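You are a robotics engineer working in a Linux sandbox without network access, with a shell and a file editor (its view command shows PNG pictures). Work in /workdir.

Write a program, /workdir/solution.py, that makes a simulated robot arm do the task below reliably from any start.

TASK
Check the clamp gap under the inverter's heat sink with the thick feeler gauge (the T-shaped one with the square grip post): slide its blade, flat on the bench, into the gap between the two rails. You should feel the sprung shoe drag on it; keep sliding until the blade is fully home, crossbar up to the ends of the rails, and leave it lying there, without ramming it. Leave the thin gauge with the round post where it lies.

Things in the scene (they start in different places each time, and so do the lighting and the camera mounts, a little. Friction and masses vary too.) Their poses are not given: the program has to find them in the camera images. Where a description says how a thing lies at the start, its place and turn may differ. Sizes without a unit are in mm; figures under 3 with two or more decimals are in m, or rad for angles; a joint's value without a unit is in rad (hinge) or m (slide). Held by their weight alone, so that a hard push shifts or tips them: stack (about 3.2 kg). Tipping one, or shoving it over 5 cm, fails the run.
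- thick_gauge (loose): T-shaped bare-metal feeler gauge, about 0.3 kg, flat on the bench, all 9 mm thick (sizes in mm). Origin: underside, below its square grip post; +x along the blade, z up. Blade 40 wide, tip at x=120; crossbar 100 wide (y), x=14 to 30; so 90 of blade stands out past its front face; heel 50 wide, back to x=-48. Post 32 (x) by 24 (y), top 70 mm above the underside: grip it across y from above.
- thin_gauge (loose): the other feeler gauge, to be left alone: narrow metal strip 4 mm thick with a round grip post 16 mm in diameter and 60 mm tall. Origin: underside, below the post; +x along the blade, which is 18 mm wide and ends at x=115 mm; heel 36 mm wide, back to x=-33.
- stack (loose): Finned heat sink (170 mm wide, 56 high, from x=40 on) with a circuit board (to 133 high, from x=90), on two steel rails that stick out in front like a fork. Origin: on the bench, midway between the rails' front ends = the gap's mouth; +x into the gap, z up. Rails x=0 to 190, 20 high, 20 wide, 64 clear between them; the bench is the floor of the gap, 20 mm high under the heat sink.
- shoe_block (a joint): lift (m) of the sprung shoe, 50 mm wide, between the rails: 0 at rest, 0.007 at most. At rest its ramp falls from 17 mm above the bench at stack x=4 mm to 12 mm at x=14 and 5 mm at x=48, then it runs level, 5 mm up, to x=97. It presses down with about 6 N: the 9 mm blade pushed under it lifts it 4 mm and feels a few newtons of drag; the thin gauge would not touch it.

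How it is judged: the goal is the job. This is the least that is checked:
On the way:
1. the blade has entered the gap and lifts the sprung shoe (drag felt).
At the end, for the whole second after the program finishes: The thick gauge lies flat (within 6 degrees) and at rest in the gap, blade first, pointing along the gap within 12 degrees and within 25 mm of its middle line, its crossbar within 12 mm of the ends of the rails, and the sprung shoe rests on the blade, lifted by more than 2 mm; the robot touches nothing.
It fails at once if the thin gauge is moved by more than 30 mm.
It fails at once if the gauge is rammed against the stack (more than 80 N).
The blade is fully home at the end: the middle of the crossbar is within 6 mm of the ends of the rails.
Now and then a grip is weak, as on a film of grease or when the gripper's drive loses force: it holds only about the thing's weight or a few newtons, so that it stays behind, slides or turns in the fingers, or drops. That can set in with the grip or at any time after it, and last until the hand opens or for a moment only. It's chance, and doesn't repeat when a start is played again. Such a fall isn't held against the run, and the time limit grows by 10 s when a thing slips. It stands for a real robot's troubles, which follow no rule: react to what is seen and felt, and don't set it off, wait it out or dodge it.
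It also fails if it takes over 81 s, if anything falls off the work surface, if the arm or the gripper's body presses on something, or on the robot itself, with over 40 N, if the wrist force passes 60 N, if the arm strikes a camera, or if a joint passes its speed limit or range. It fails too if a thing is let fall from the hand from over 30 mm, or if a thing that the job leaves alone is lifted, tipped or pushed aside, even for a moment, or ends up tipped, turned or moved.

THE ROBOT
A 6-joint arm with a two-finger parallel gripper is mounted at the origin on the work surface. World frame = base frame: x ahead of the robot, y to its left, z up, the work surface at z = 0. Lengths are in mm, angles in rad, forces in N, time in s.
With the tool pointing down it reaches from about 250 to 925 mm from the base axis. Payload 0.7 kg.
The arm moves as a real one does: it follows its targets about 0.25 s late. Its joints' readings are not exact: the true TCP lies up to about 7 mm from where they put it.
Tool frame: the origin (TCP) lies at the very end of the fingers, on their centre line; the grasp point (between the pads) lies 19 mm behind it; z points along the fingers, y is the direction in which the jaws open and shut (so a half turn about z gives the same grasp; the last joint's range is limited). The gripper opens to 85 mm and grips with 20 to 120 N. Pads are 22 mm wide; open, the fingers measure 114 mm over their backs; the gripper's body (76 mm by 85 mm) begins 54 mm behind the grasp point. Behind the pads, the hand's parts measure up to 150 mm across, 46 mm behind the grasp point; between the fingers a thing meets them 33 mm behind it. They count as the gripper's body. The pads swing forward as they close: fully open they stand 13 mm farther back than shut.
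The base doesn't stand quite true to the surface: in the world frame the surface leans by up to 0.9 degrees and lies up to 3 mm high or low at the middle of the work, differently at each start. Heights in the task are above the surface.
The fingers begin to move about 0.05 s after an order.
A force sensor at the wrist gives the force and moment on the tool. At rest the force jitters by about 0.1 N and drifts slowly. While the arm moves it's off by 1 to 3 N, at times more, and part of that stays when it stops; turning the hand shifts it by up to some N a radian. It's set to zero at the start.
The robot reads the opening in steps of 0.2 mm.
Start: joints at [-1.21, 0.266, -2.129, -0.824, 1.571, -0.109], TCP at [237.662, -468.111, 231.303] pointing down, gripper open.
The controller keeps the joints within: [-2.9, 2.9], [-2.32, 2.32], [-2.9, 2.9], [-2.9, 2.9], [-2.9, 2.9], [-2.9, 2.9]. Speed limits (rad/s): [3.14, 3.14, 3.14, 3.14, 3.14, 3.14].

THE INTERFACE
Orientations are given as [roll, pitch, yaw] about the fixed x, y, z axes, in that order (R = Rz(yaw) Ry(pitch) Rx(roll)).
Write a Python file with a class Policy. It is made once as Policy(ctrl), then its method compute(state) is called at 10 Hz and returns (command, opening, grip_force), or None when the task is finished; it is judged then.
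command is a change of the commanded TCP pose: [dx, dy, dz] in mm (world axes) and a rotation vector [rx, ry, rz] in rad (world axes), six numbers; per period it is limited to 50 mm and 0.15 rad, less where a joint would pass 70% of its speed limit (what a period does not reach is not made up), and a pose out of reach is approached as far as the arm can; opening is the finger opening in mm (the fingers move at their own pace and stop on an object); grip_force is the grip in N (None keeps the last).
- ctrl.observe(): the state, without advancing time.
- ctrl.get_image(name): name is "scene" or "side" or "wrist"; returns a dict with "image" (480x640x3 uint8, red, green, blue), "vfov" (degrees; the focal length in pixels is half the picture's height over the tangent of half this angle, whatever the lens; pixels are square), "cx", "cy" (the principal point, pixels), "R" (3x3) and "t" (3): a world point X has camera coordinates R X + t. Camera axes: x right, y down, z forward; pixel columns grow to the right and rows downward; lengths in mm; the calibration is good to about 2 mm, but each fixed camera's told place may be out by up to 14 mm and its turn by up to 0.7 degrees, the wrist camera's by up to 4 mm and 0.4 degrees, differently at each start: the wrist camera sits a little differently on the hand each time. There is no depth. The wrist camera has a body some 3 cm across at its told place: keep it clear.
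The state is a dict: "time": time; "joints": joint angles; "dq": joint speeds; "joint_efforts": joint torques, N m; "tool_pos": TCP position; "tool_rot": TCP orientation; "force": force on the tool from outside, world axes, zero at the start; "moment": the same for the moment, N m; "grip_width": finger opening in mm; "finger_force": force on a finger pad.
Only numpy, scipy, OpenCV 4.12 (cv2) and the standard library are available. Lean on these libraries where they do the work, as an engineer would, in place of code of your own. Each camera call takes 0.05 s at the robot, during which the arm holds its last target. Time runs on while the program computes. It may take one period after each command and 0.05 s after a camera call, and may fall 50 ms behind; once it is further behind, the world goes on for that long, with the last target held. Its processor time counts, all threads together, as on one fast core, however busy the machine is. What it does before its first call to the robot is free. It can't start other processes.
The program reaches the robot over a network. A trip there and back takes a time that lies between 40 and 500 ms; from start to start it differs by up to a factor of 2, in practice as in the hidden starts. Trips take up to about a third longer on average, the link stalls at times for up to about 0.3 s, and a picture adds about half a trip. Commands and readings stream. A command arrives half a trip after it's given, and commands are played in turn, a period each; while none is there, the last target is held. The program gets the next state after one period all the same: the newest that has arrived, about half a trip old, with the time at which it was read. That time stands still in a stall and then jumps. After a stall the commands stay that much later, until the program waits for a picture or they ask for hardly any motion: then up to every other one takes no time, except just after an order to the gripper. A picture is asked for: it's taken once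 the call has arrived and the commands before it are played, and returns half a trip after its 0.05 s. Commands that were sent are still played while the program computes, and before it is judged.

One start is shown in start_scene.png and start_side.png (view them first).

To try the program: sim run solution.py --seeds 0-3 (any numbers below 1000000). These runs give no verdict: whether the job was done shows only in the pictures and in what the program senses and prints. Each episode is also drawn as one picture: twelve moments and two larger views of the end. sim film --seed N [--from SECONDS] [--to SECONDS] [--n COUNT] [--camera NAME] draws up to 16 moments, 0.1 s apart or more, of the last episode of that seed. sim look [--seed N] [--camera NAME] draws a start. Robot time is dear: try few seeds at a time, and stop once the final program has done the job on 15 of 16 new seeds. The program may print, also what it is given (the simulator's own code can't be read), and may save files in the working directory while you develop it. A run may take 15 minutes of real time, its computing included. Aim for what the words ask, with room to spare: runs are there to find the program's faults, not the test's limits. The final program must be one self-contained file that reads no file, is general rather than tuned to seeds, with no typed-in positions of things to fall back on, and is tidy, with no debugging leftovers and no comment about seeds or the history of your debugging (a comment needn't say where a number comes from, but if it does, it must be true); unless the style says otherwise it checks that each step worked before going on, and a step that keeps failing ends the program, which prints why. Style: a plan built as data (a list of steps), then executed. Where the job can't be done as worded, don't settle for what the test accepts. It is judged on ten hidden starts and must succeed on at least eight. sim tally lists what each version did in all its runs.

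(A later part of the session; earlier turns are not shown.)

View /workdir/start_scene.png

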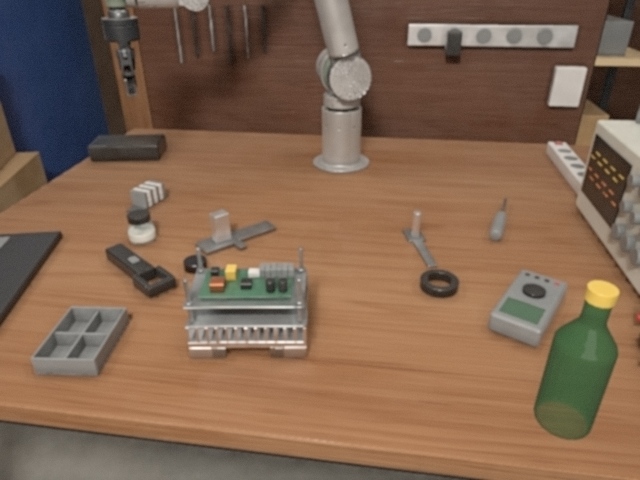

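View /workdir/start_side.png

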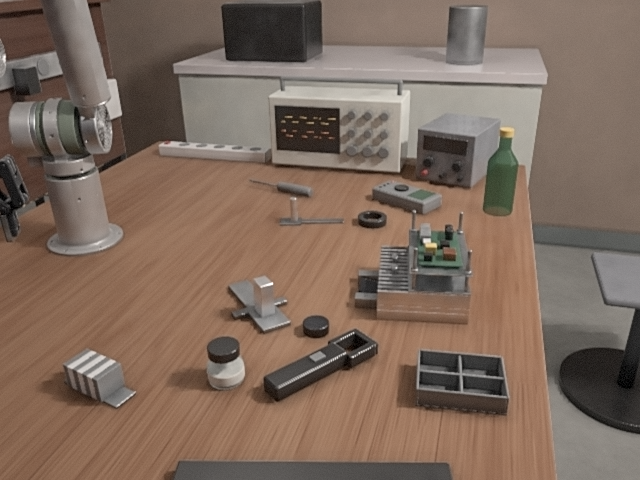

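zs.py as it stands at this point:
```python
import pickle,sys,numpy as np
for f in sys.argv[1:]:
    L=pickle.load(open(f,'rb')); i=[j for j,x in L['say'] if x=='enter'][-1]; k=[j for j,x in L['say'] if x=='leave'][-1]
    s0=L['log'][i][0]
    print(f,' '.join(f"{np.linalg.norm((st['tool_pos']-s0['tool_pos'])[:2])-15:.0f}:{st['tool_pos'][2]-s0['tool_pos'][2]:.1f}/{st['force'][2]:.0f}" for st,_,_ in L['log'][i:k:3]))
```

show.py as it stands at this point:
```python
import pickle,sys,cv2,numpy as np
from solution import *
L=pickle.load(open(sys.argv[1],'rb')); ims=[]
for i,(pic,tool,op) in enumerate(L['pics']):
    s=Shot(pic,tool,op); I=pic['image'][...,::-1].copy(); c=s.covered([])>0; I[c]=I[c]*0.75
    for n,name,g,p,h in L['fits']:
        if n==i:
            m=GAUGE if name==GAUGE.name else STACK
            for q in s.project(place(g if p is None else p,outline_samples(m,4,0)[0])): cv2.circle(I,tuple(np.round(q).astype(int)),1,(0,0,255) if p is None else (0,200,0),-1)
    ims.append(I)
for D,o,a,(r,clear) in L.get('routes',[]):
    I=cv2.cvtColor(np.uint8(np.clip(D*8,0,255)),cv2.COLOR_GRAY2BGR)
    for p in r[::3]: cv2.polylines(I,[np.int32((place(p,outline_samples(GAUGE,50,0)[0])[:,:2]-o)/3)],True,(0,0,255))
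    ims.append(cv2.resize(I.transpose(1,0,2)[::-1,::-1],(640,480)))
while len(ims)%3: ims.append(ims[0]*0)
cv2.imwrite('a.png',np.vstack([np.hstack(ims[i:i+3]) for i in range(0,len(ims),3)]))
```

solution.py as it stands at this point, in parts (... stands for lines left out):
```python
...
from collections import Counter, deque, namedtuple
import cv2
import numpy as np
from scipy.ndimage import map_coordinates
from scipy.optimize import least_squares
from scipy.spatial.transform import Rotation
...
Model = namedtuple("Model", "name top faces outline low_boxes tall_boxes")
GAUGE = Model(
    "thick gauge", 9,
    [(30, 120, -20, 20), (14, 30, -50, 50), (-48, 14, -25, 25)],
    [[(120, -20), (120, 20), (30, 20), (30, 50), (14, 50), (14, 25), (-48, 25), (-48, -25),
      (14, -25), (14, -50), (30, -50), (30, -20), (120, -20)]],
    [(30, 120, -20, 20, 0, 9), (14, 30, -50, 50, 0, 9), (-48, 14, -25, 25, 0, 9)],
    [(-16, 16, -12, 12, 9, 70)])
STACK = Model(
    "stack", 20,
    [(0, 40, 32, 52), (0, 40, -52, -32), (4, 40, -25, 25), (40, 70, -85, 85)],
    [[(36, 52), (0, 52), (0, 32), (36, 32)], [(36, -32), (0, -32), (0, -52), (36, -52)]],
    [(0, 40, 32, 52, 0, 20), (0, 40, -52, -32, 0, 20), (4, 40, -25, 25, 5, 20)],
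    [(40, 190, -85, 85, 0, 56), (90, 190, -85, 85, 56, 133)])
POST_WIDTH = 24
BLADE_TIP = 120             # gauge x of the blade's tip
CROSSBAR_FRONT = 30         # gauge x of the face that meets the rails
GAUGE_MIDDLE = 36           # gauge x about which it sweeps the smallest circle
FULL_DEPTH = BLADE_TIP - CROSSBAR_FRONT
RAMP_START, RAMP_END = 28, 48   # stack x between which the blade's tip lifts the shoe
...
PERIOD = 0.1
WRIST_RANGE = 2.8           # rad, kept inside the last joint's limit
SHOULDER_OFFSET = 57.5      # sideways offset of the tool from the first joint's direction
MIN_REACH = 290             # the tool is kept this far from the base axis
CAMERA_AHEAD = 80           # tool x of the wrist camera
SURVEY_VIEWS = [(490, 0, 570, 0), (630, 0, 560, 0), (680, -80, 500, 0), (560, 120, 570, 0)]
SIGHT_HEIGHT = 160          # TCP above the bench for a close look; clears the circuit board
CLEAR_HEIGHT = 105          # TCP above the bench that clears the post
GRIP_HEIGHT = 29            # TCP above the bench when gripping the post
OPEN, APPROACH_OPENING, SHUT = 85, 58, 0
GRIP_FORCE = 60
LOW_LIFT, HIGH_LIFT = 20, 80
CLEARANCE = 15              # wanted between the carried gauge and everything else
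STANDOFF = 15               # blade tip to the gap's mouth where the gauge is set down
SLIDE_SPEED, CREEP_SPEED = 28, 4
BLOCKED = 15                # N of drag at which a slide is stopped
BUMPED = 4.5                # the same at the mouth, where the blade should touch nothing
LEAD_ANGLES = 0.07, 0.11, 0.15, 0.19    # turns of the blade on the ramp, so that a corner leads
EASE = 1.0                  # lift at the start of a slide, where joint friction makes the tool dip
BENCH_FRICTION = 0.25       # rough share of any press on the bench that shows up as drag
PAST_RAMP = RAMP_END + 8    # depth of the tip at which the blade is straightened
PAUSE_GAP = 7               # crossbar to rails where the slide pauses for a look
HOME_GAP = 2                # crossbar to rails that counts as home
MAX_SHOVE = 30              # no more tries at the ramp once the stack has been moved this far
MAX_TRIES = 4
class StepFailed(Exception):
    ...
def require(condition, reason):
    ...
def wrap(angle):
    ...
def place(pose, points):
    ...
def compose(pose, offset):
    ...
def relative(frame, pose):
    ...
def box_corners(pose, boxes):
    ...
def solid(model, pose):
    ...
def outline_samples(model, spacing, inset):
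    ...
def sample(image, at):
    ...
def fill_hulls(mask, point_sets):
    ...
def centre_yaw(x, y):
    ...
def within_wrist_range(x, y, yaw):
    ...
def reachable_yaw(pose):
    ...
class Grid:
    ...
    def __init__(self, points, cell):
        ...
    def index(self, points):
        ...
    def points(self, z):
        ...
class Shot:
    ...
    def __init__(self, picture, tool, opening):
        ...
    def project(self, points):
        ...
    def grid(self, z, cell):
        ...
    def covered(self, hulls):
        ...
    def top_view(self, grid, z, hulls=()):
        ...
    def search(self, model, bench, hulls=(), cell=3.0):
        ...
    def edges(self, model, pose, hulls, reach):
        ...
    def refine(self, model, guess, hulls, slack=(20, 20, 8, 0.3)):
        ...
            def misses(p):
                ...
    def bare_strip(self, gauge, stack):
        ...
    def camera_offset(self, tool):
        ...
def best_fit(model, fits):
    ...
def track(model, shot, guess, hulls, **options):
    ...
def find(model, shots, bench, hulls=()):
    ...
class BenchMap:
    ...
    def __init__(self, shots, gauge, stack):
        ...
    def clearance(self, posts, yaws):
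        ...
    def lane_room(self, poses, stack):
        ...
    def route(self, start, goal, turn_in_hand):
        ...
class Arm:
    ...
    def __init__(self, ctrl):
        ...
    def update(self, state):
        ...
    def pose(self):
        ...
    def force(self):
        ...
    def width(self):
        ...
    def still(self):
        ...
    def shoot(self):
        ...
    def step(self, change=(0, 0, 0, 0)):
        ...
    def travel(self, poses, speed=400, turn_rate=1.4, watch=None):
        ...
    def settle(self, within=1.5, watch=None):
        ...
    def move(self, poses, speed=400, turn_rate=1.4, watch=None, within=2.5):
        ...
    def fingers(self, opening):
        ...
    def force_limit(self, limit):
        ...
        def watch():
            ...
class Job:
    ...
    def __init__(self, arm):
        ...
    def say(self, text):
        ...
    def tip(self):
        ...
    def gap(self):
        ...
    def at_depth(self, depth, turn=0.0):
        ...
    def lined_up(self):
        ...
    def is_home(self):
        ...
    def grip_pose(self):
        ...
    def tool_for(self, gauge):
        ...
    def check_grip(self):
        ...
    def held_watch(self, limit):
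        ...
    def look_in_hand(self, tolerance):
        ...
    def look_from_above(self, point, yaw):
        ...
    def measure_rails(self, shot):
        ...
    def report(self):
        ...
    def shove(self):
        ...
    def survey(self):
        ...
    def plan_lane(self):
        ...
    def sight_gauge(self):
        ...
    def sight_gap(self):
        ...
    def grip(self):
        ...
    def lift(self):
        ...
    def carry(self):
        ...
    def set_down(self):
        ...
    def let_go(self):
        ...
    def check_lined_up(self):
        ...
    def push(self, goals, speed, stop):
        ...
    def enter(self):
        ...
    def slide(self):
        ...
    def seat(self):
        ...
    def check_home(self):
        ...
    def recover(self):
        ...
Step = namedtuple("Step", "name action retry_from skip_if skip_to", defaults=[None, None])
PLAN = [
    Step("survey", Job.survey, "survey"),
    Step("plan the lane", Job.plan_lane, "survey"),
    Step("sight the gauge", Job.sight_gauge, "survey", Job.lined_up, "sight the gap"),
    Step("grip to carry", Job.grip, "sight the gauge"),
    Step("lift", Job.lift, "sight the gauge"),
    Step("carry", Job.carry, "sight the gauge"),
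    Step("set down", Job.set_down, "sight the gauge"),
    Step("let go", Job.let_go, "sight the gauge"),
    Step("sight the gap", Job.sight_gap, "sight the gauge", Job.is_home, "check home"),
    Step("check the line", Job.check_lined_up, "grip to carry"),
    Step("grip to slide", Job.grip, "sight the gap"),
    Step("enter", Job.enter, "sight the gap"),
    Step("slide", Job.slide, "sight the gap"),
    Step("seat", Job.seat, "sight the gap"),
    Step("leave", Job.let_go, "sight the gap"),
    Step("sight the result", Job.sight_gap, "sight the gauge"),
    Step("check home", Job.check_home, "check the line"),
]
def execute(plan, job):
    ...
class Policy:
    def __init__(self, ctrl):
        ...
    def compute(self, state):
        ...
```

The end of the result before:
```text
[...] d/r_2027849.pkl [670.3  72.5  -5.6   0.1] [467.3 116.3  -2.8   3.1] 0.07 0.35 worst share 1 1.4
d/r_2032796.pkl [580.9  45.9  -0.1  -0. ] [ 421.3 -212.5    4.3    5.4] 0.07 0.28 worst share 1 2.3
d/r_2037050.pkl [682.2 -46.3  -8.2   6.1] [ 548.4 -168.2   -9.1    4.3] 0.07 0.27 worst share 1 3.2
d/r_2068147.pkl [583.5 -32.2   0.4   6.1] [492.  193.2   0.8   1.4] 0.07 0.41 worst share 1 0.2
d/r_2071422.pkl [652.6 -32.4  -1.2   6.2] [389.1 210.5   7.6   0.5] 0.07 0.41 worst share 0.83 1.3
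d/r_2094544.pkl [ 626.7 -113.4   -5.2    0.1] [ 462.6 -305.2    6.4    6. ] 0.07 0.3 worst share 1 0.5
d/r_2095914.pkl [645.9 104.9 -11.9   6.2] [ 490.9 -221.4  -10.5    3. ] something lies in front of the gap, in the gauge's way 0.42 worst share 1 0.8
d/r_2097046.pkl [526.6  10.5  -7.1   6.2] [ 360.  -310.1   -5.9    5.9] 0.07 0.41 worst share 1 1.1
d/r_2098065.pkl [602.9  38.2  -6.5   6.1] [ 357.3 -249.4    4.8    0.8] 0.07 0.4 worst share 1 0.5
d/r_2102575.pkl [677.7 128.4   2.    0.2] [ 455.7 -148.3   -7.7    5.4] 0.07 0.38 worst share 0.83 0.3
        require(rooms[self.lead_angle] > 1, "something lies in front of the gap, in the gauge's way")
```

```bash
cd /workdir; cat > an5.py <<'E'
import pickle
from solution import *
L=pickle.load(open('d/r_2000629.pkl','rb')); F={(n,m):p for n,m,g,p,h in L['fits']}
ims=[]
for n in (0,4,6,7,8,14):
    s=Shot(*L['pics'][n]); st=F[0,'stack'] if n==0 else F[4,'stack']
    xs,ys=np.meshgrid(np.arange(50,-200,-.5),np.arange(160,-140,-.5),indexing='ij')
    px=s.project(place(st,np.dstack([xs,ys,0*xs+14]))).astype(np.float32)
    I=cv2.remap(L['pics'][n][0]['image'][...,::-1].copy(),px,None,cv2.INTER_LINEAR)
    for y in (50,-50,0,100): cv2.line(I,((160-y)*2,0),((160-y)*2,500),(0,255,255),1)
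    for x in (0,-50,-100): cv2.line(I,(0,(50-x)*2),(600,(50-x)*2),(0,255,255),1)
    ims.append(I)
cv2.imwrite('a.png',np.vstack([np.hstack(ims[:3]),np.hstack(ims[3:])]))
E
python3 an5.py
```

View /workdir/a.png

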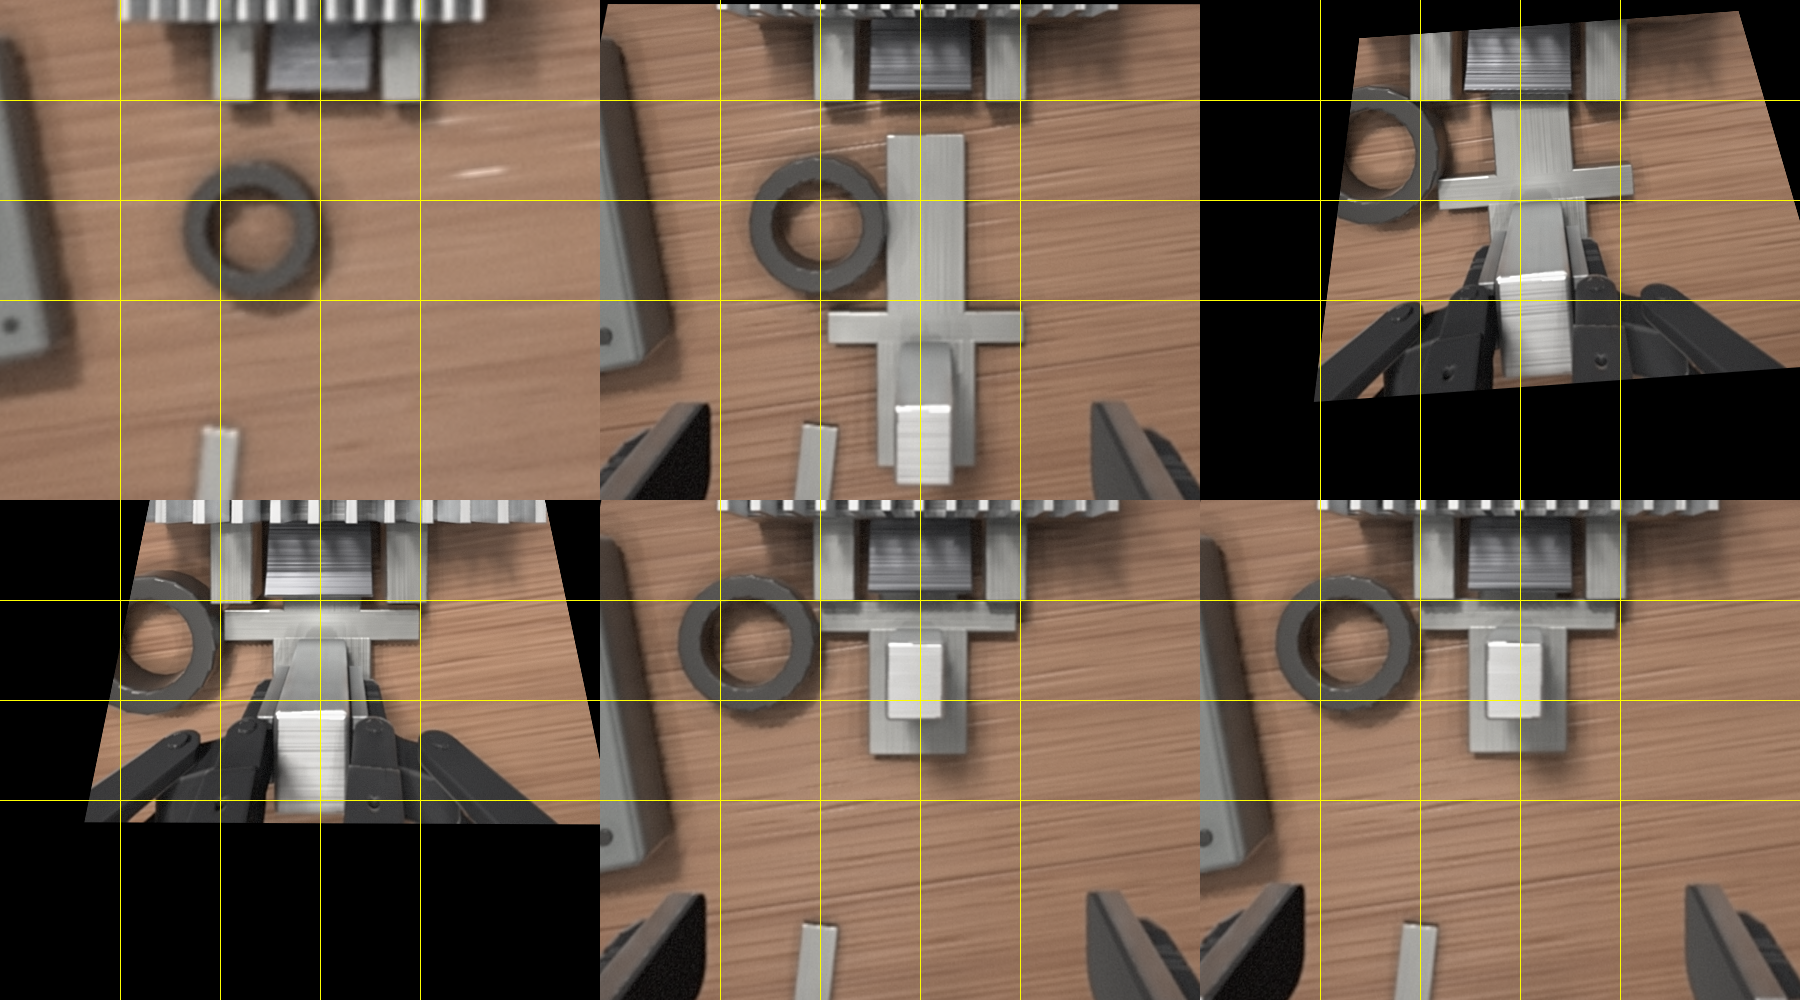

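```bash
cd /workdir; sed -i 's/OPEN, APPROACH_OPENING, SHUT = 85, 58, 0/OPEN, APPROACH_OPENING, SHUT = 85, 50, 0/; s/"something lies in front of the gap, in the gauge.s way"/"something lies in the way in front of the gap"/' solution.py; awk 'length>100' solution.py
(cat solution.py; echo 'LEAD_ANGLES=(0.19,)'; cat tail.py) > dev.py; sim run dev.py --seeds 103 > o103.txt; grep -v '  fit' o103.txt; python3 zs.py $(grep pkl o103.txt);  python3 show.py $(grep pkl o103.txt); sim run solution.py --seeds 102 | tail -8
```

View /workdir/a.png

```text
seed 103: ran (47.07 s, 0.63 s of it while the program computed)
  peaks (forces smoothed over 0.04 s; joint_speed as a share of its limit): {'wrist_N': 26.21, 'joint_speed': 0.35}
  printed:
      0.0 s  survey
      5.8 s  plan the lane
      5.8 s  sight the gauge
      9.7 s  grip to carry
     13.2 s  lift
     15.4 s  carry
     21.2 s  set down
     24.1 s  let go
     25.4 s  sight the gap
     27.8 s  crossbar 103.9 mm from the rails, tip -4.8 mm off the middle, turned +11.0 degrees; stack moved 0 mm
     27.8 s  check the line
     27.8 s  grip to slide
     31.5 s  enter
     36.7 s  crossbar 35.2 mm from the rails, tip +4.8 mm off the middle, turned +11.1 degrees; stack moved 1 mm
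     36.7 s  slide
     39.5 s  crossbar 6.6 mm from the rails, tip -0.6 mm off the middle, turned -0.2 degrees; stack moved 1 mm
     39.5 s  seat
     41.9 s  the crossbar is felt to meet the rails
     41.9 s  leave
     43.2 s  sight the result
     45.5 s  crossbar -0.0 mm from the rails, tip +0.3 mm off the middle, turned +0.6 degrees; stack moved 1 mm
     45.5 s  check home
     45.5 s  the shoe was felt: drag 0.3 N before it, 3.8 N on its ramp
     45.5 s  done
    d/r_2123955.pkl
seed 103 drawn, picture: /workdir/pics/film_39_103.png
1 run
d/r_2123955.pkl -15:0.0/-2 -14:-0.5/-1 -14:0.5/-2 -14:0.7/-0 -8:0.4/0 -0:0.4/1 8:0.2/1 16:0.0/1 25:0.0/1 32:0.0/3 41:0.0/2 49:0.1/-1 55:0.2/-3 56:0.4/-5 56:0.4/-5 60:0.4/-5 67:0.3/-5 75:0.2/-5 82:0.2/-4 87:0.2/-2 88:0.2/2 88:0.2/2 88:0.2/5 89:0.2/5 90:0.2/5 91:0.2/5 92:0.2/5
     13.4 s  plan the lane
     13.4 s  'plan the lane' failed: something lies in the way in front of the gap
     13.4 s  survey
     17.6 s  plan the lane
     17.6 s  'plan the lane' failed: something lies in the way in front of the gap
     17.6 s  giving up: 'plan the lane' failed 4 times: something lies in the way in front of the gap
seed 102 drawn, picture: /workdir/pics/film_40_102.png
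1 run
```

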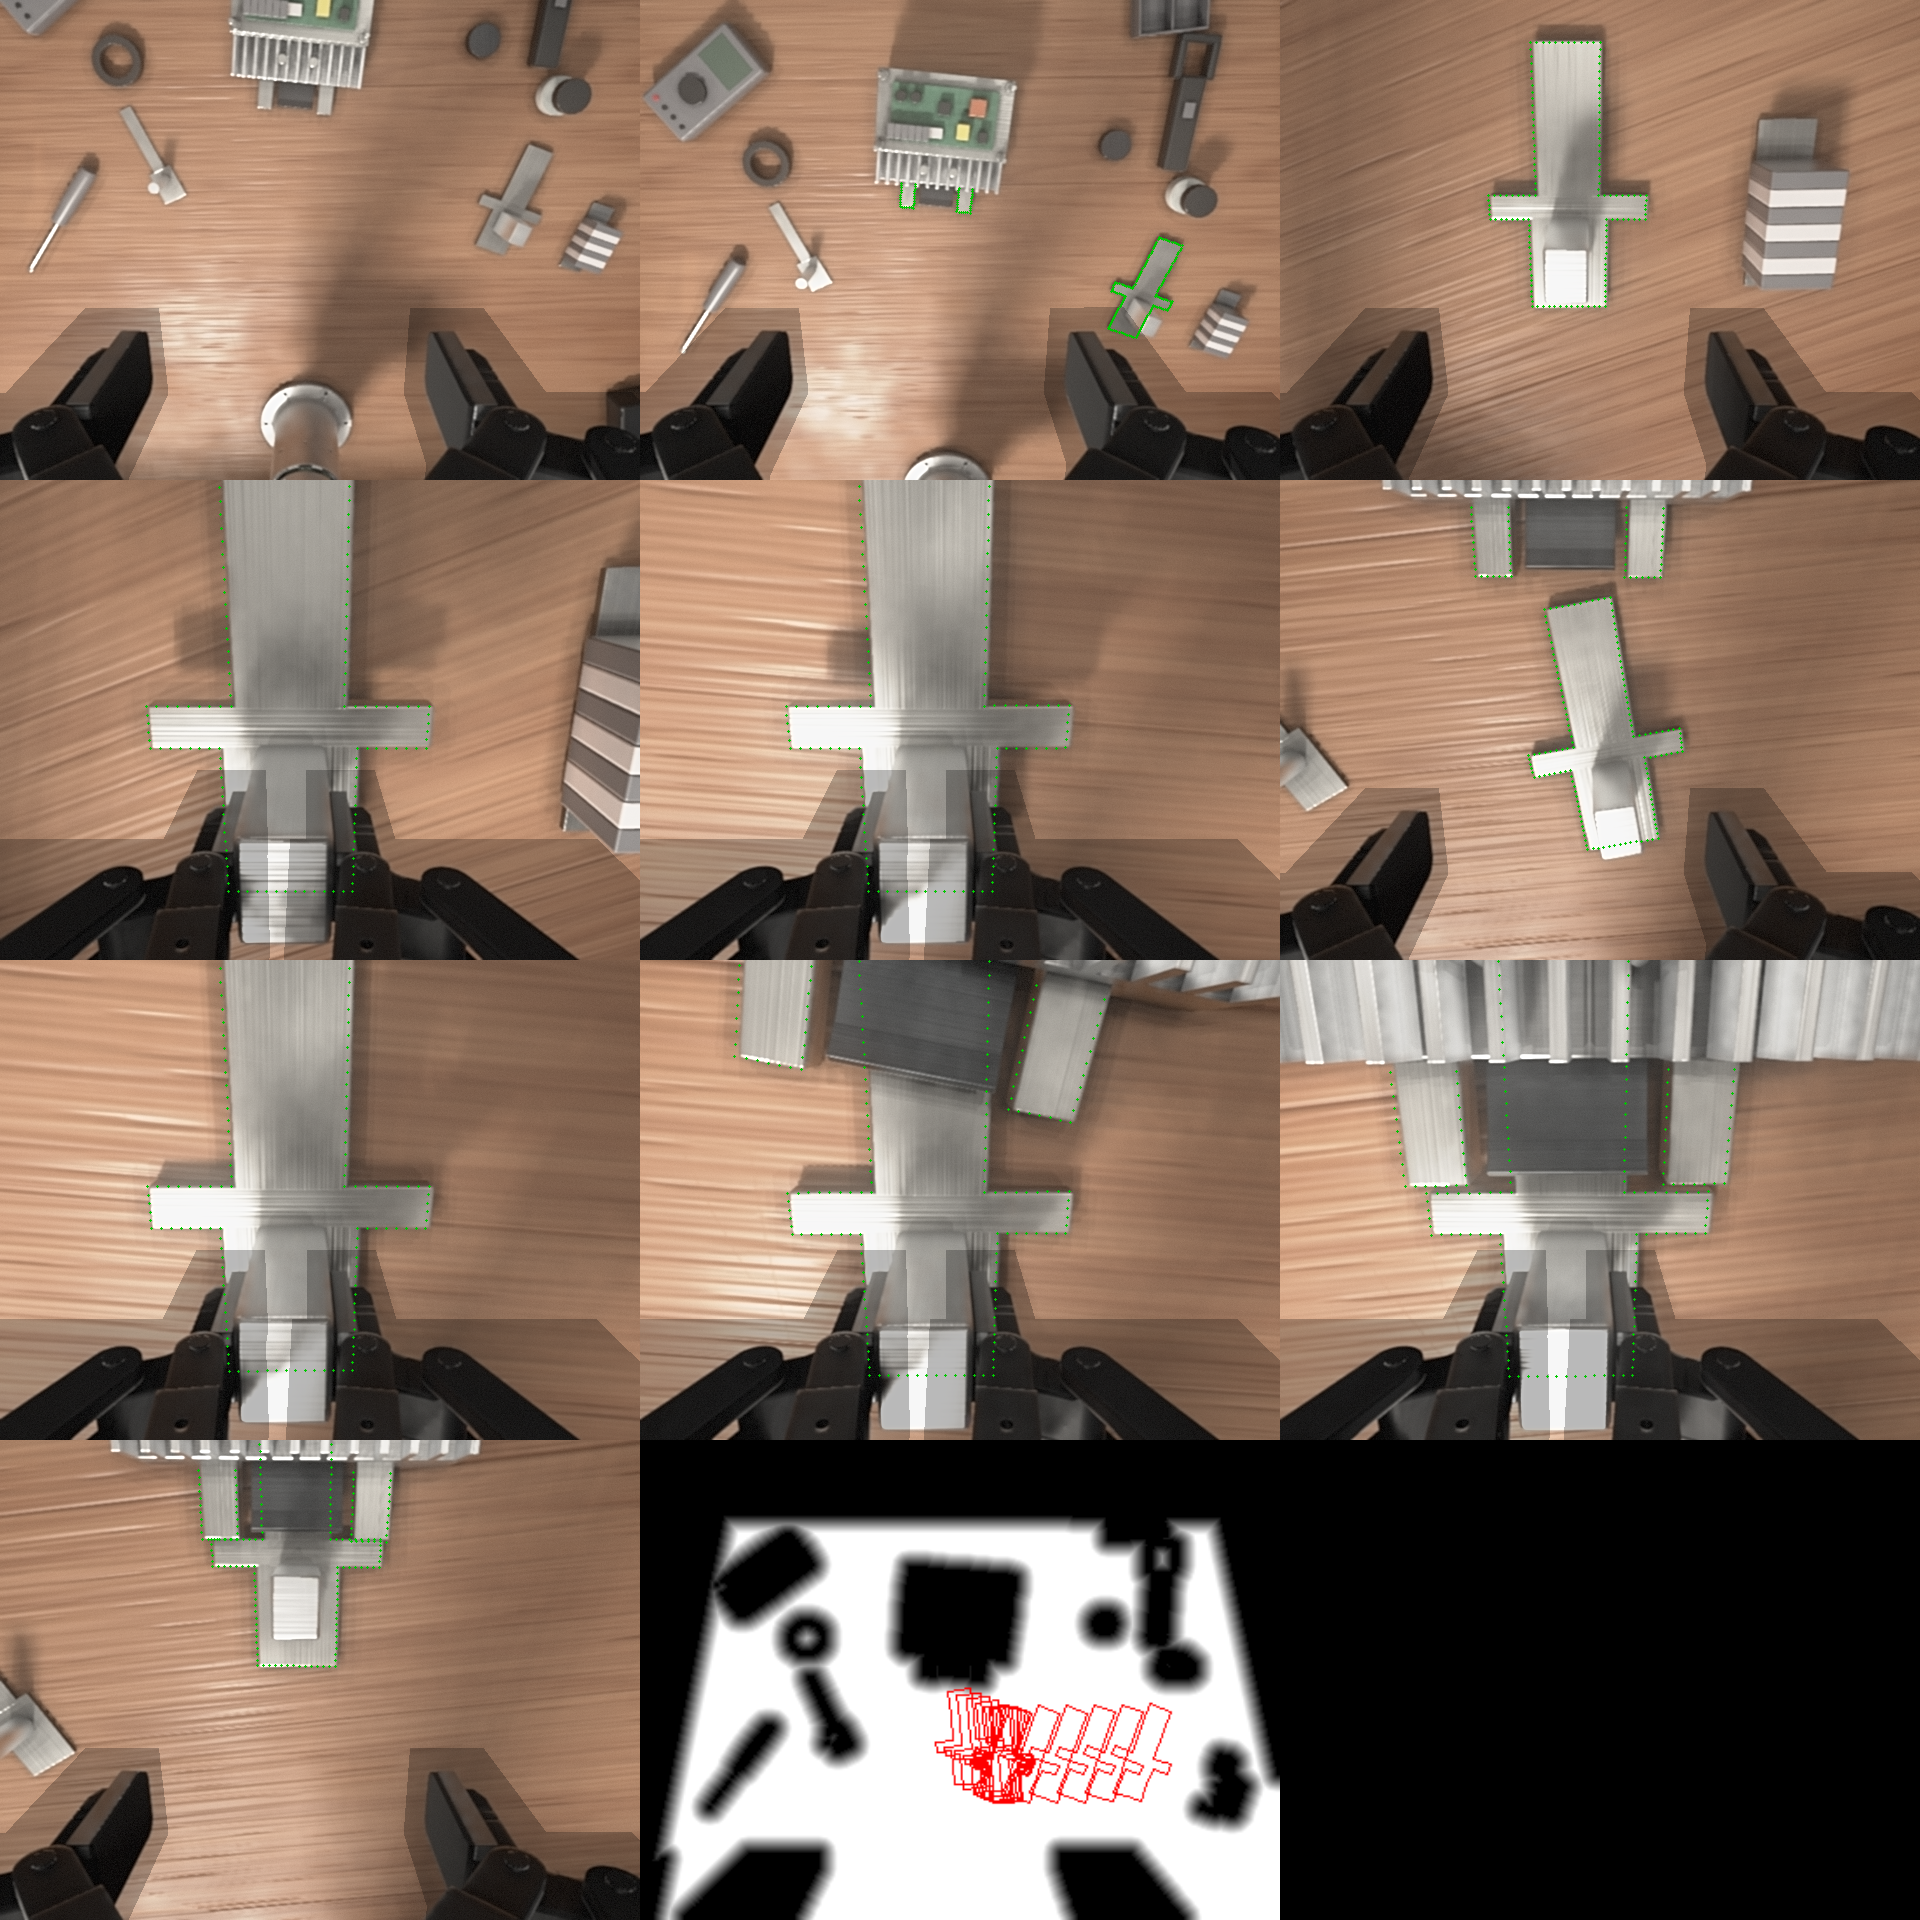

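```bash
cd /workdir; cat > sumr.sh <<'E'
awk '/^seed [0-9]+: /{print} /peaks/{print "   ",$(NF-2),$NF} /failed|caught|giving|clear way|another|stroke|NOT|Error|Traceback|done/{print} /crossbar .* from/{l=$0} /check home$/{print l} /shoe was felt/{print}' $1
E
sim run solution.py --seeds 200-207 > f2.txt; bash sumr.sh f2.txt; grep drawn f2.txt | head -1
```

```text
seed 200: ran (52.16 s, 0.6 s of it while the program computed)
    22.04, 0.35}
     31.6 s  'enter' failed: the post has left the fingers
     50.6 s  crossbar -0.0 mm from the rails, tip -0.4 mm off the middle, turned -0.1 degrees; stack moved 1 mm
     50.6 s  the shoe was felt: drag 0.1 N before it, 5.1 N on its ramp
     50.6 s  done
seed 201: ran (43.57 s, 0.48 s of it while the program computed)
    23.89, 0.4}
     42.1 s  crossbar 0.0 mm from the rails, tip +0.0 mm off the middle, turned +0.1 degrees; stack moved 1 mm
     42.1 s  the shoe was felt: drag -0.2 N before it, 4.4 N on its ramp
     42.1 s  done
seed 202: ran (46.1 s, 0.32 s of it while the program computed)
    27.87, 0.43}
     44.6 s  crossbar 0.0 mm from the rails, tip -0.6 mm off the middle, turned +0.0 degrees; stack moved 1 mm
     44.6 s  the shoe was felt: drag 0.2 N before it, 4.4 N on its ramp
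     44.6 s  done
seed 203: ran (45.98 s, 0.5 s of it while the program computed)
    24.36, 0.43}
     44.5 s  crossbar -0.0 mm from the rails, tip +0.7 mm off the middle, turned -0.2 degrees; stack moved 1 mm
     44.5 s  the shoe was felt: drag 0.3 N before it, 5.6 N on its ramp
     44.5 s  done
seed 204: ran (41.86 s, 0.53 s of it while the program computed)
    18.55, 0.43}
     40.4 s  crossbar -0.0 mm from the rails, tip +0.2 mm off the middle, turned +0.3 degrees; stack moved 1 mm
     40.4 s  the shoe was felt: drag -0.0 N before it, 4.8 N on its ramp
     40.4 s  done
seed 205: ran (48.49 s, 0.67 s of it while the program computed)
    21.92, 0.51}
     13.6 s  'lift' failed: the gauge has moved 20 mm in the fingers
     47.0 s  crossbar -0.0 mm from the rails, tip +1.0 mm off the middle, turned +0.3 degrees; stack moved 1 mm
     47.0 s  the shoe was felt: drag 0.4 N before it, 4.3 N on its ramp
     47.0 s  done
seed 206: ran (45.1 s, 0.68 s of it while the program computed)
    14.32, 0.43}
     43.6 s  crossbar 0.0 mm from the rails, tip -0.1 mm off the middle, turned +0.0 degrees; stack moved 1 mm
     43.6 s  the shoe was felt: drag -0.2 N before it, 4.1 N on its ramp
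     43.6 s  done
seed 207: ran (47.46 s, 0.8 s of it while the program computed)
    20.85, 0.42}
     45.9 s  crossbar 0.0 mm from the rails, tip -0.0 mm off the middle, turned +0.2 degrees; stack moved 1 mm
     45.9 s  the shoe was felt: drag 0.6 N before it, 3.8 N on its ramp
     45.9 s  done
seed 200 drawn, picture: /workdir/pics/film_48_200.png
```

```bash
cd /workdir; sim run solution.py --seeds 208-215 > f3.txt; bash sumr.sh f3.txt; cat f2.txt f3.txt | grep drawn | awk '{print $NF}' > l.txt; python3 -c "
import cv2,numpy as np
I=[cv2.imread(f.strip()) for f in open('l.txt')]
W=[cv2.resize(i[675:1000,80:520],(440,325)) for i in I]
cv2.imwrite('a.png',np.vstack([np.hstack(W[i:i+4]) for i in range(0,16,4)]))
# first against last scene frame
D=[np.hstack([i[60:225,:300],i[510:675,900:1200]]) for i in I]
cv2.imwrite('b.png',np.vstack([np.hstack(D[i:i+3]+[D[0]*0]*(3-len(D[i:i+3]))) for i in range(0,16,3)]))
"
```

View /workdir/a.png

View /workdir/b.png

```text
seed 208: ran (45.09 s, 0.37 s of it while the program computed)
    24.34, 0.43}
     43.5 s  crossbar 0.0 mm from the rails, tip -0.1 mm off the middle, turned -0.1 degrees; stack moved 2 mm
     43.5 s  the shoe was felt: drag 0.4 N before it, 4.5 N on its ramp
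     43.5 s  done
seed 209: ran (44.58 s, 0.73 s of it while the program computed)
    22.83, 0.32}
     43.0 s  crossbar 0.0 mm from the rails, tip +0.5 mm off the middle, turned +0.5 degrees; stack moved 1 mm
     43.0 s  the shoe was felt: drag 0.2 N before it, 4.4 N on its ramp
     43.0 s  done
seed 210: ran (46.7 s, 0.3 s of it while the program computed)
    14.97, 0.42}
     28.3 s  'enter' failed: the post has left the fingers
     45.2 s  crossbar 0.0 mm from the rails, tip -0.2 mm off the middle, turned +0.3 degrees; stack moved 1 mm
     45.2 s  the shoe was felt: drag 0.4 N before it, 3.4 N on its ramp
     45.2 s  done
seed 211: ran (47.87 s, 0.72 s of it while the program computed)
    15.87, 0.41}
     46.3 s  crossbar 0.0 mm from the rails, tip -0.4 mm off the middle, turned +0.3 degrees; stack moved 2 mm
     46.3 s  the shoe was felt: drag 0.1 N before it, 3.5 N on its ramp
     46.3 s  done
seed 212: ran (43.99 s, 0.62 s of it while the program computed)
    16.89, 0.49}
     42.4 s  crossbar 0.0 mm from the rails, tip -0.6 mm off the middle, turned +0.2 degrees; stack moved 1 mm
     42.4 s  the shoe was felt: drag 0.2 N before it, 6.2 N on its ramp
     42.4 s  done
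seed 213: ran (42.58 s, 0.39 s of it while the program computed)
    17.96, 0.43}
     41.1 s  crossbar 0.0 mm from the rails, tip -0.1 mm off the middle, turned +0.2 degrees; stack moved 1 mm
     41.1 s  the shoe was felt: drag -0.1 N before it, 3.7 N on its ramp
     41.1 s  done
seed 214: ran (39.24 s, 0.26 s of it while the program computed)
    20.28, 0.37}
     37.8 s  crossbar 0.0 mm from the rails, tip -0.1 mm off the middle, turned +0.1 degrees; stack moved 1 mm
     37.8 s  the shoe was felt: drag 0.2 N before it, 5.1 N on its ramp
     37.8 s  done
seed 215: ran (43.54 s, 0.78 s of it while the program computed)
    15.67, 0.41}
     42.0 s  crossbar 0.0 mm from the rails, tip -0.2 mm off the middle, turned +0.1 degrees; stack moved 1 mm
     42.0 s  the shoe was felt: drag -0.0 N before it, 3.2 N on its ramp
     42.0 s  done
```

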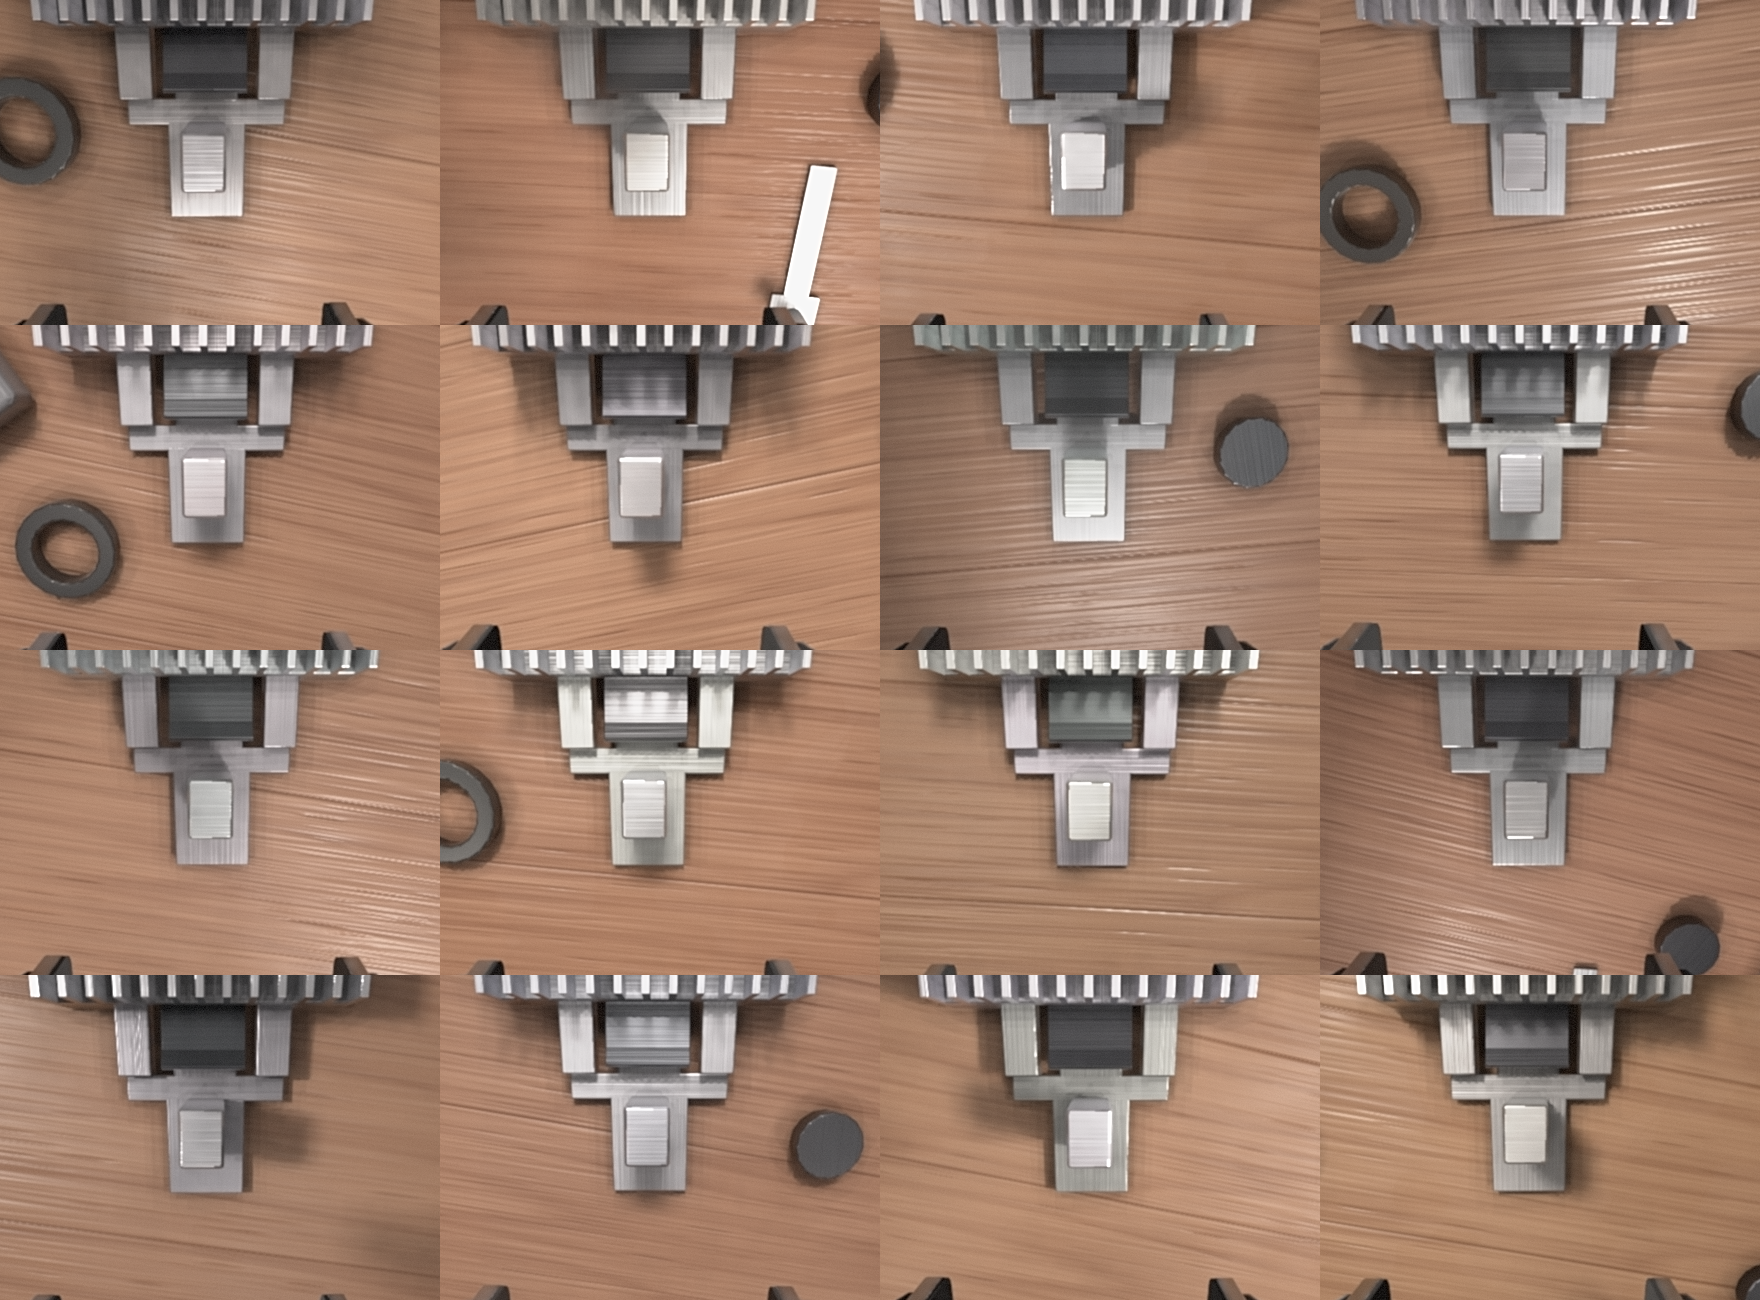

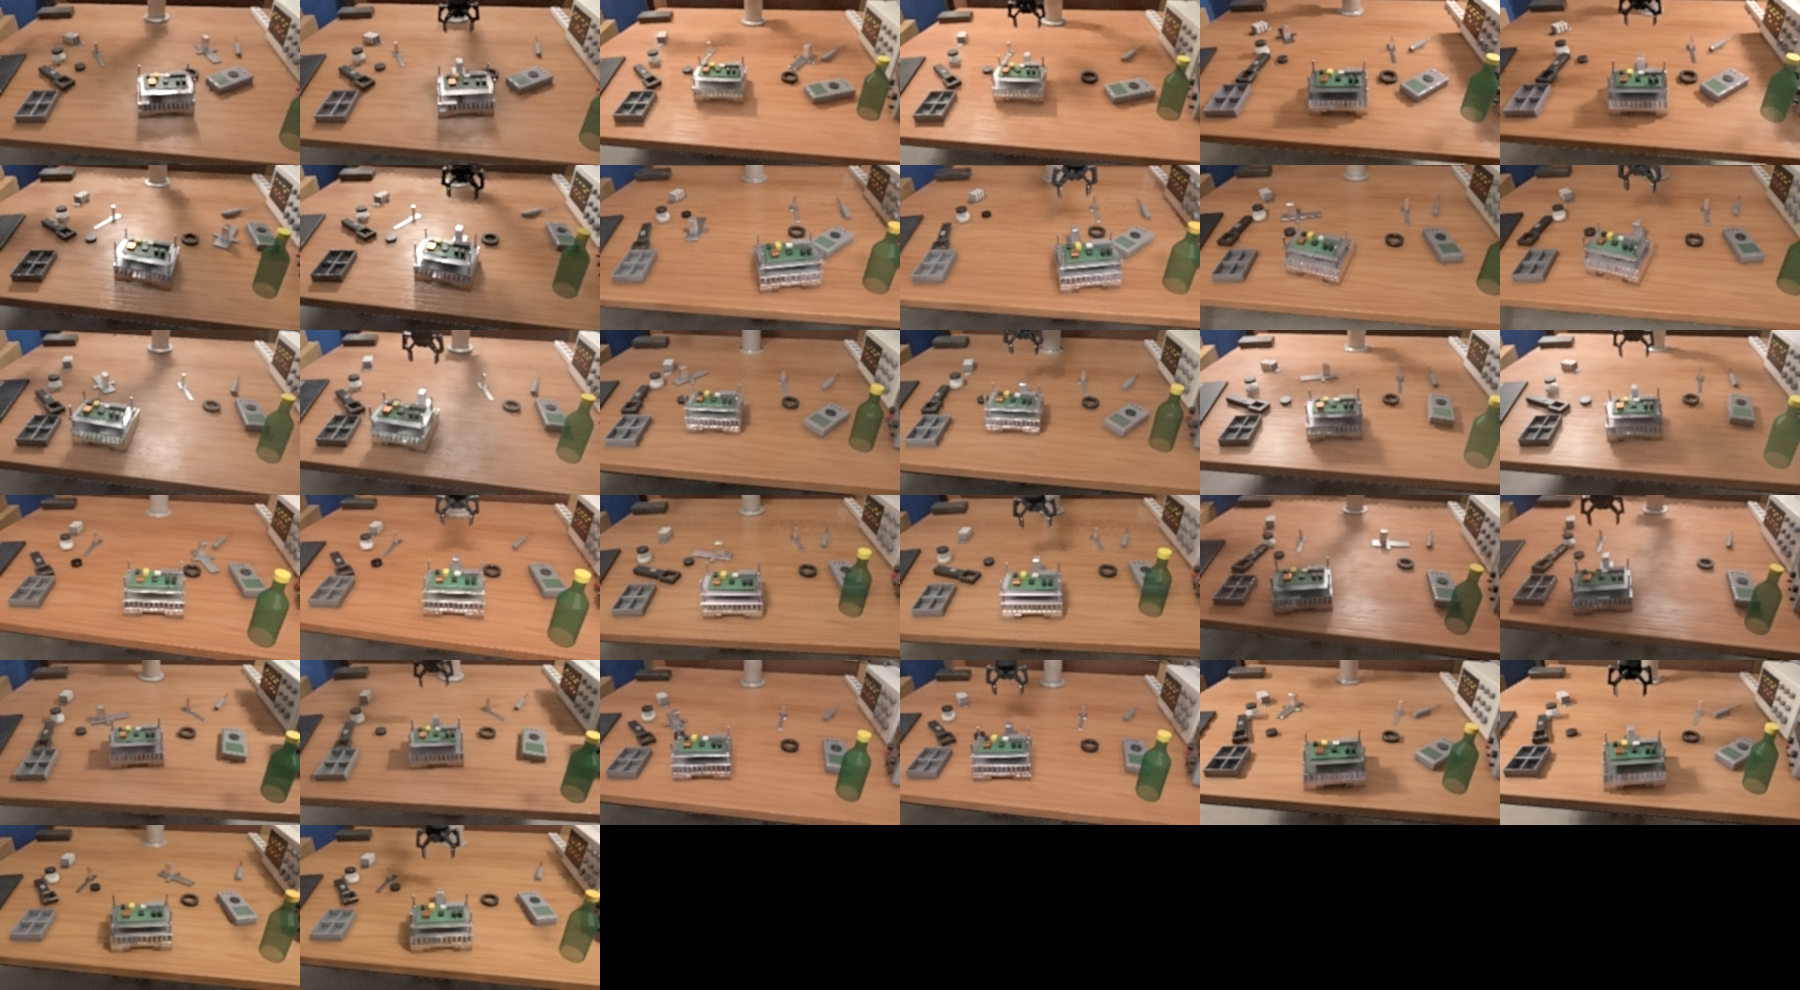

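```bash
cd /workdir; sim tally | tail -30; grep -nE 'print\(|seed|pickle|open\(' solution.py; wc -l solution.py; python3 - <<'E'
import re
s=open('solution.py').read()
for n in set(re.findall(r'^([A-Z_]{3,})\b',s,re.M)+re.findall(r'def (\w+)',s)):
    if len(re.findall(r'\b'+n+r'\b',s))<2: print('unused',n)
E
sed -n '/^PLAN/,/^]/p' solution.py
```

```text
versions 1-2: 4 runs
version 3, dev.py: 1 runs, on seeds 0; peak wrist force 23 N, highest fall 0 mm, largest shift of a thing to be left alone 0 mm
version 4, dev.py: 2 runs, on seeds 0-1; peak wrist force 22 N, highest fall 0 mm, largest shift of a thing to be left alone 0 mm
version 5, dev.py: 4 runs, on seeds 0-3; peak wrist force 21 N, highest fall 0 mm, largest shift of a thing to be left alone 0 mm
version 6, dev.py: 5 runs, on seeds 4-8; peak wrist force 19 N, highest fall 0 mm, largest shift of a thing to be left alone 68 mm
version 7, dev.py: 4 runs, on seeds 10,13,26,31; peak wrist force 32 N, highest fall 0 mm, largest shift of a thing to be left alone 0 mm
version 8, dev.py: 3 runs, on seeds 3,13,31; peak wrist force 23 N, highest fall 0 mm, largest shift of a thing to be left alone 0 mm
version 9, dev.py: 2 runs, on seeds 17-18; peak wrist force 26 N, highest fall 9 mm, largest shift of a thing to be left alone 0 mm
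version 10, solution.py: 8 runs, on seeds 100-107; peak wrist force 60 N, highest fall 0 mm, largest shift of a thing to be left alone 0 mm
version 11, dev.py: 4 runs, on seeds 101-103,107; peak wrist force 1 N, highest fall 0 mm, largest shift of a thing to be left alone 0 mm
version 12, dev.py: 1 runs, on seeds 106; peak wrist force 20 N, highest fall 0 mm, largest shift of a thing to be left alone 0 mm
version 13, dev.py: 1 runs, on seeds 103; peak wrist force 26 N, highest fall 0 mm, largest shift of a thing to be left alone 0 mm
version 14, solution.py as it stands: 17 runs, on seeds 102,200-215; peak wrist force 28 N, highest fall 0 mm, largest shift of a thing to be left alone 0 mm
502:        print(f"{self.arm.state['time']:5.1f} s  {text}")
869 solution.py
unused compute
PLAN = [
    Step("survey", Job.survey, "survey"),
    Step("plan the lane", Job.plan_lane, "survey"),
    Step("sight the gauge", Job.sight_gauge, "survey", Job.lined_up, "sight the gap"),
    Step("grip to carry", Job.grip, "sight the gauge"),
    Step("lift", Job.lift, "sight the gauge"),
    Step("carry", Job.carry, "sight the gauge"),
    Step("set down", Job.set_down, "sight the gauge"),
    Step("let go", Job.let_go, "sight the gauge"),
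    Step("sight the gap", Job.sight_gap, "sight the gauge", Job.is_home, "check home"),
    Step("check the line", Job.check_lined_up, "grip to carry"),
    Step("grip to slide", Job.grip, "sight the gap"),
    Step("enter", Job.enter, "sight the gap"),
    Step("slide", Job.slide, "sight the gap"),
    Step("seat", Job.seat, "sight the gap"),
    Step("leave", Job.let_go, "sight the gap"),
    Step("sight the result", Job.sight_gap, "sight the gauge"),
    Step("check home", Job.check_home, "check the line"),
]
```

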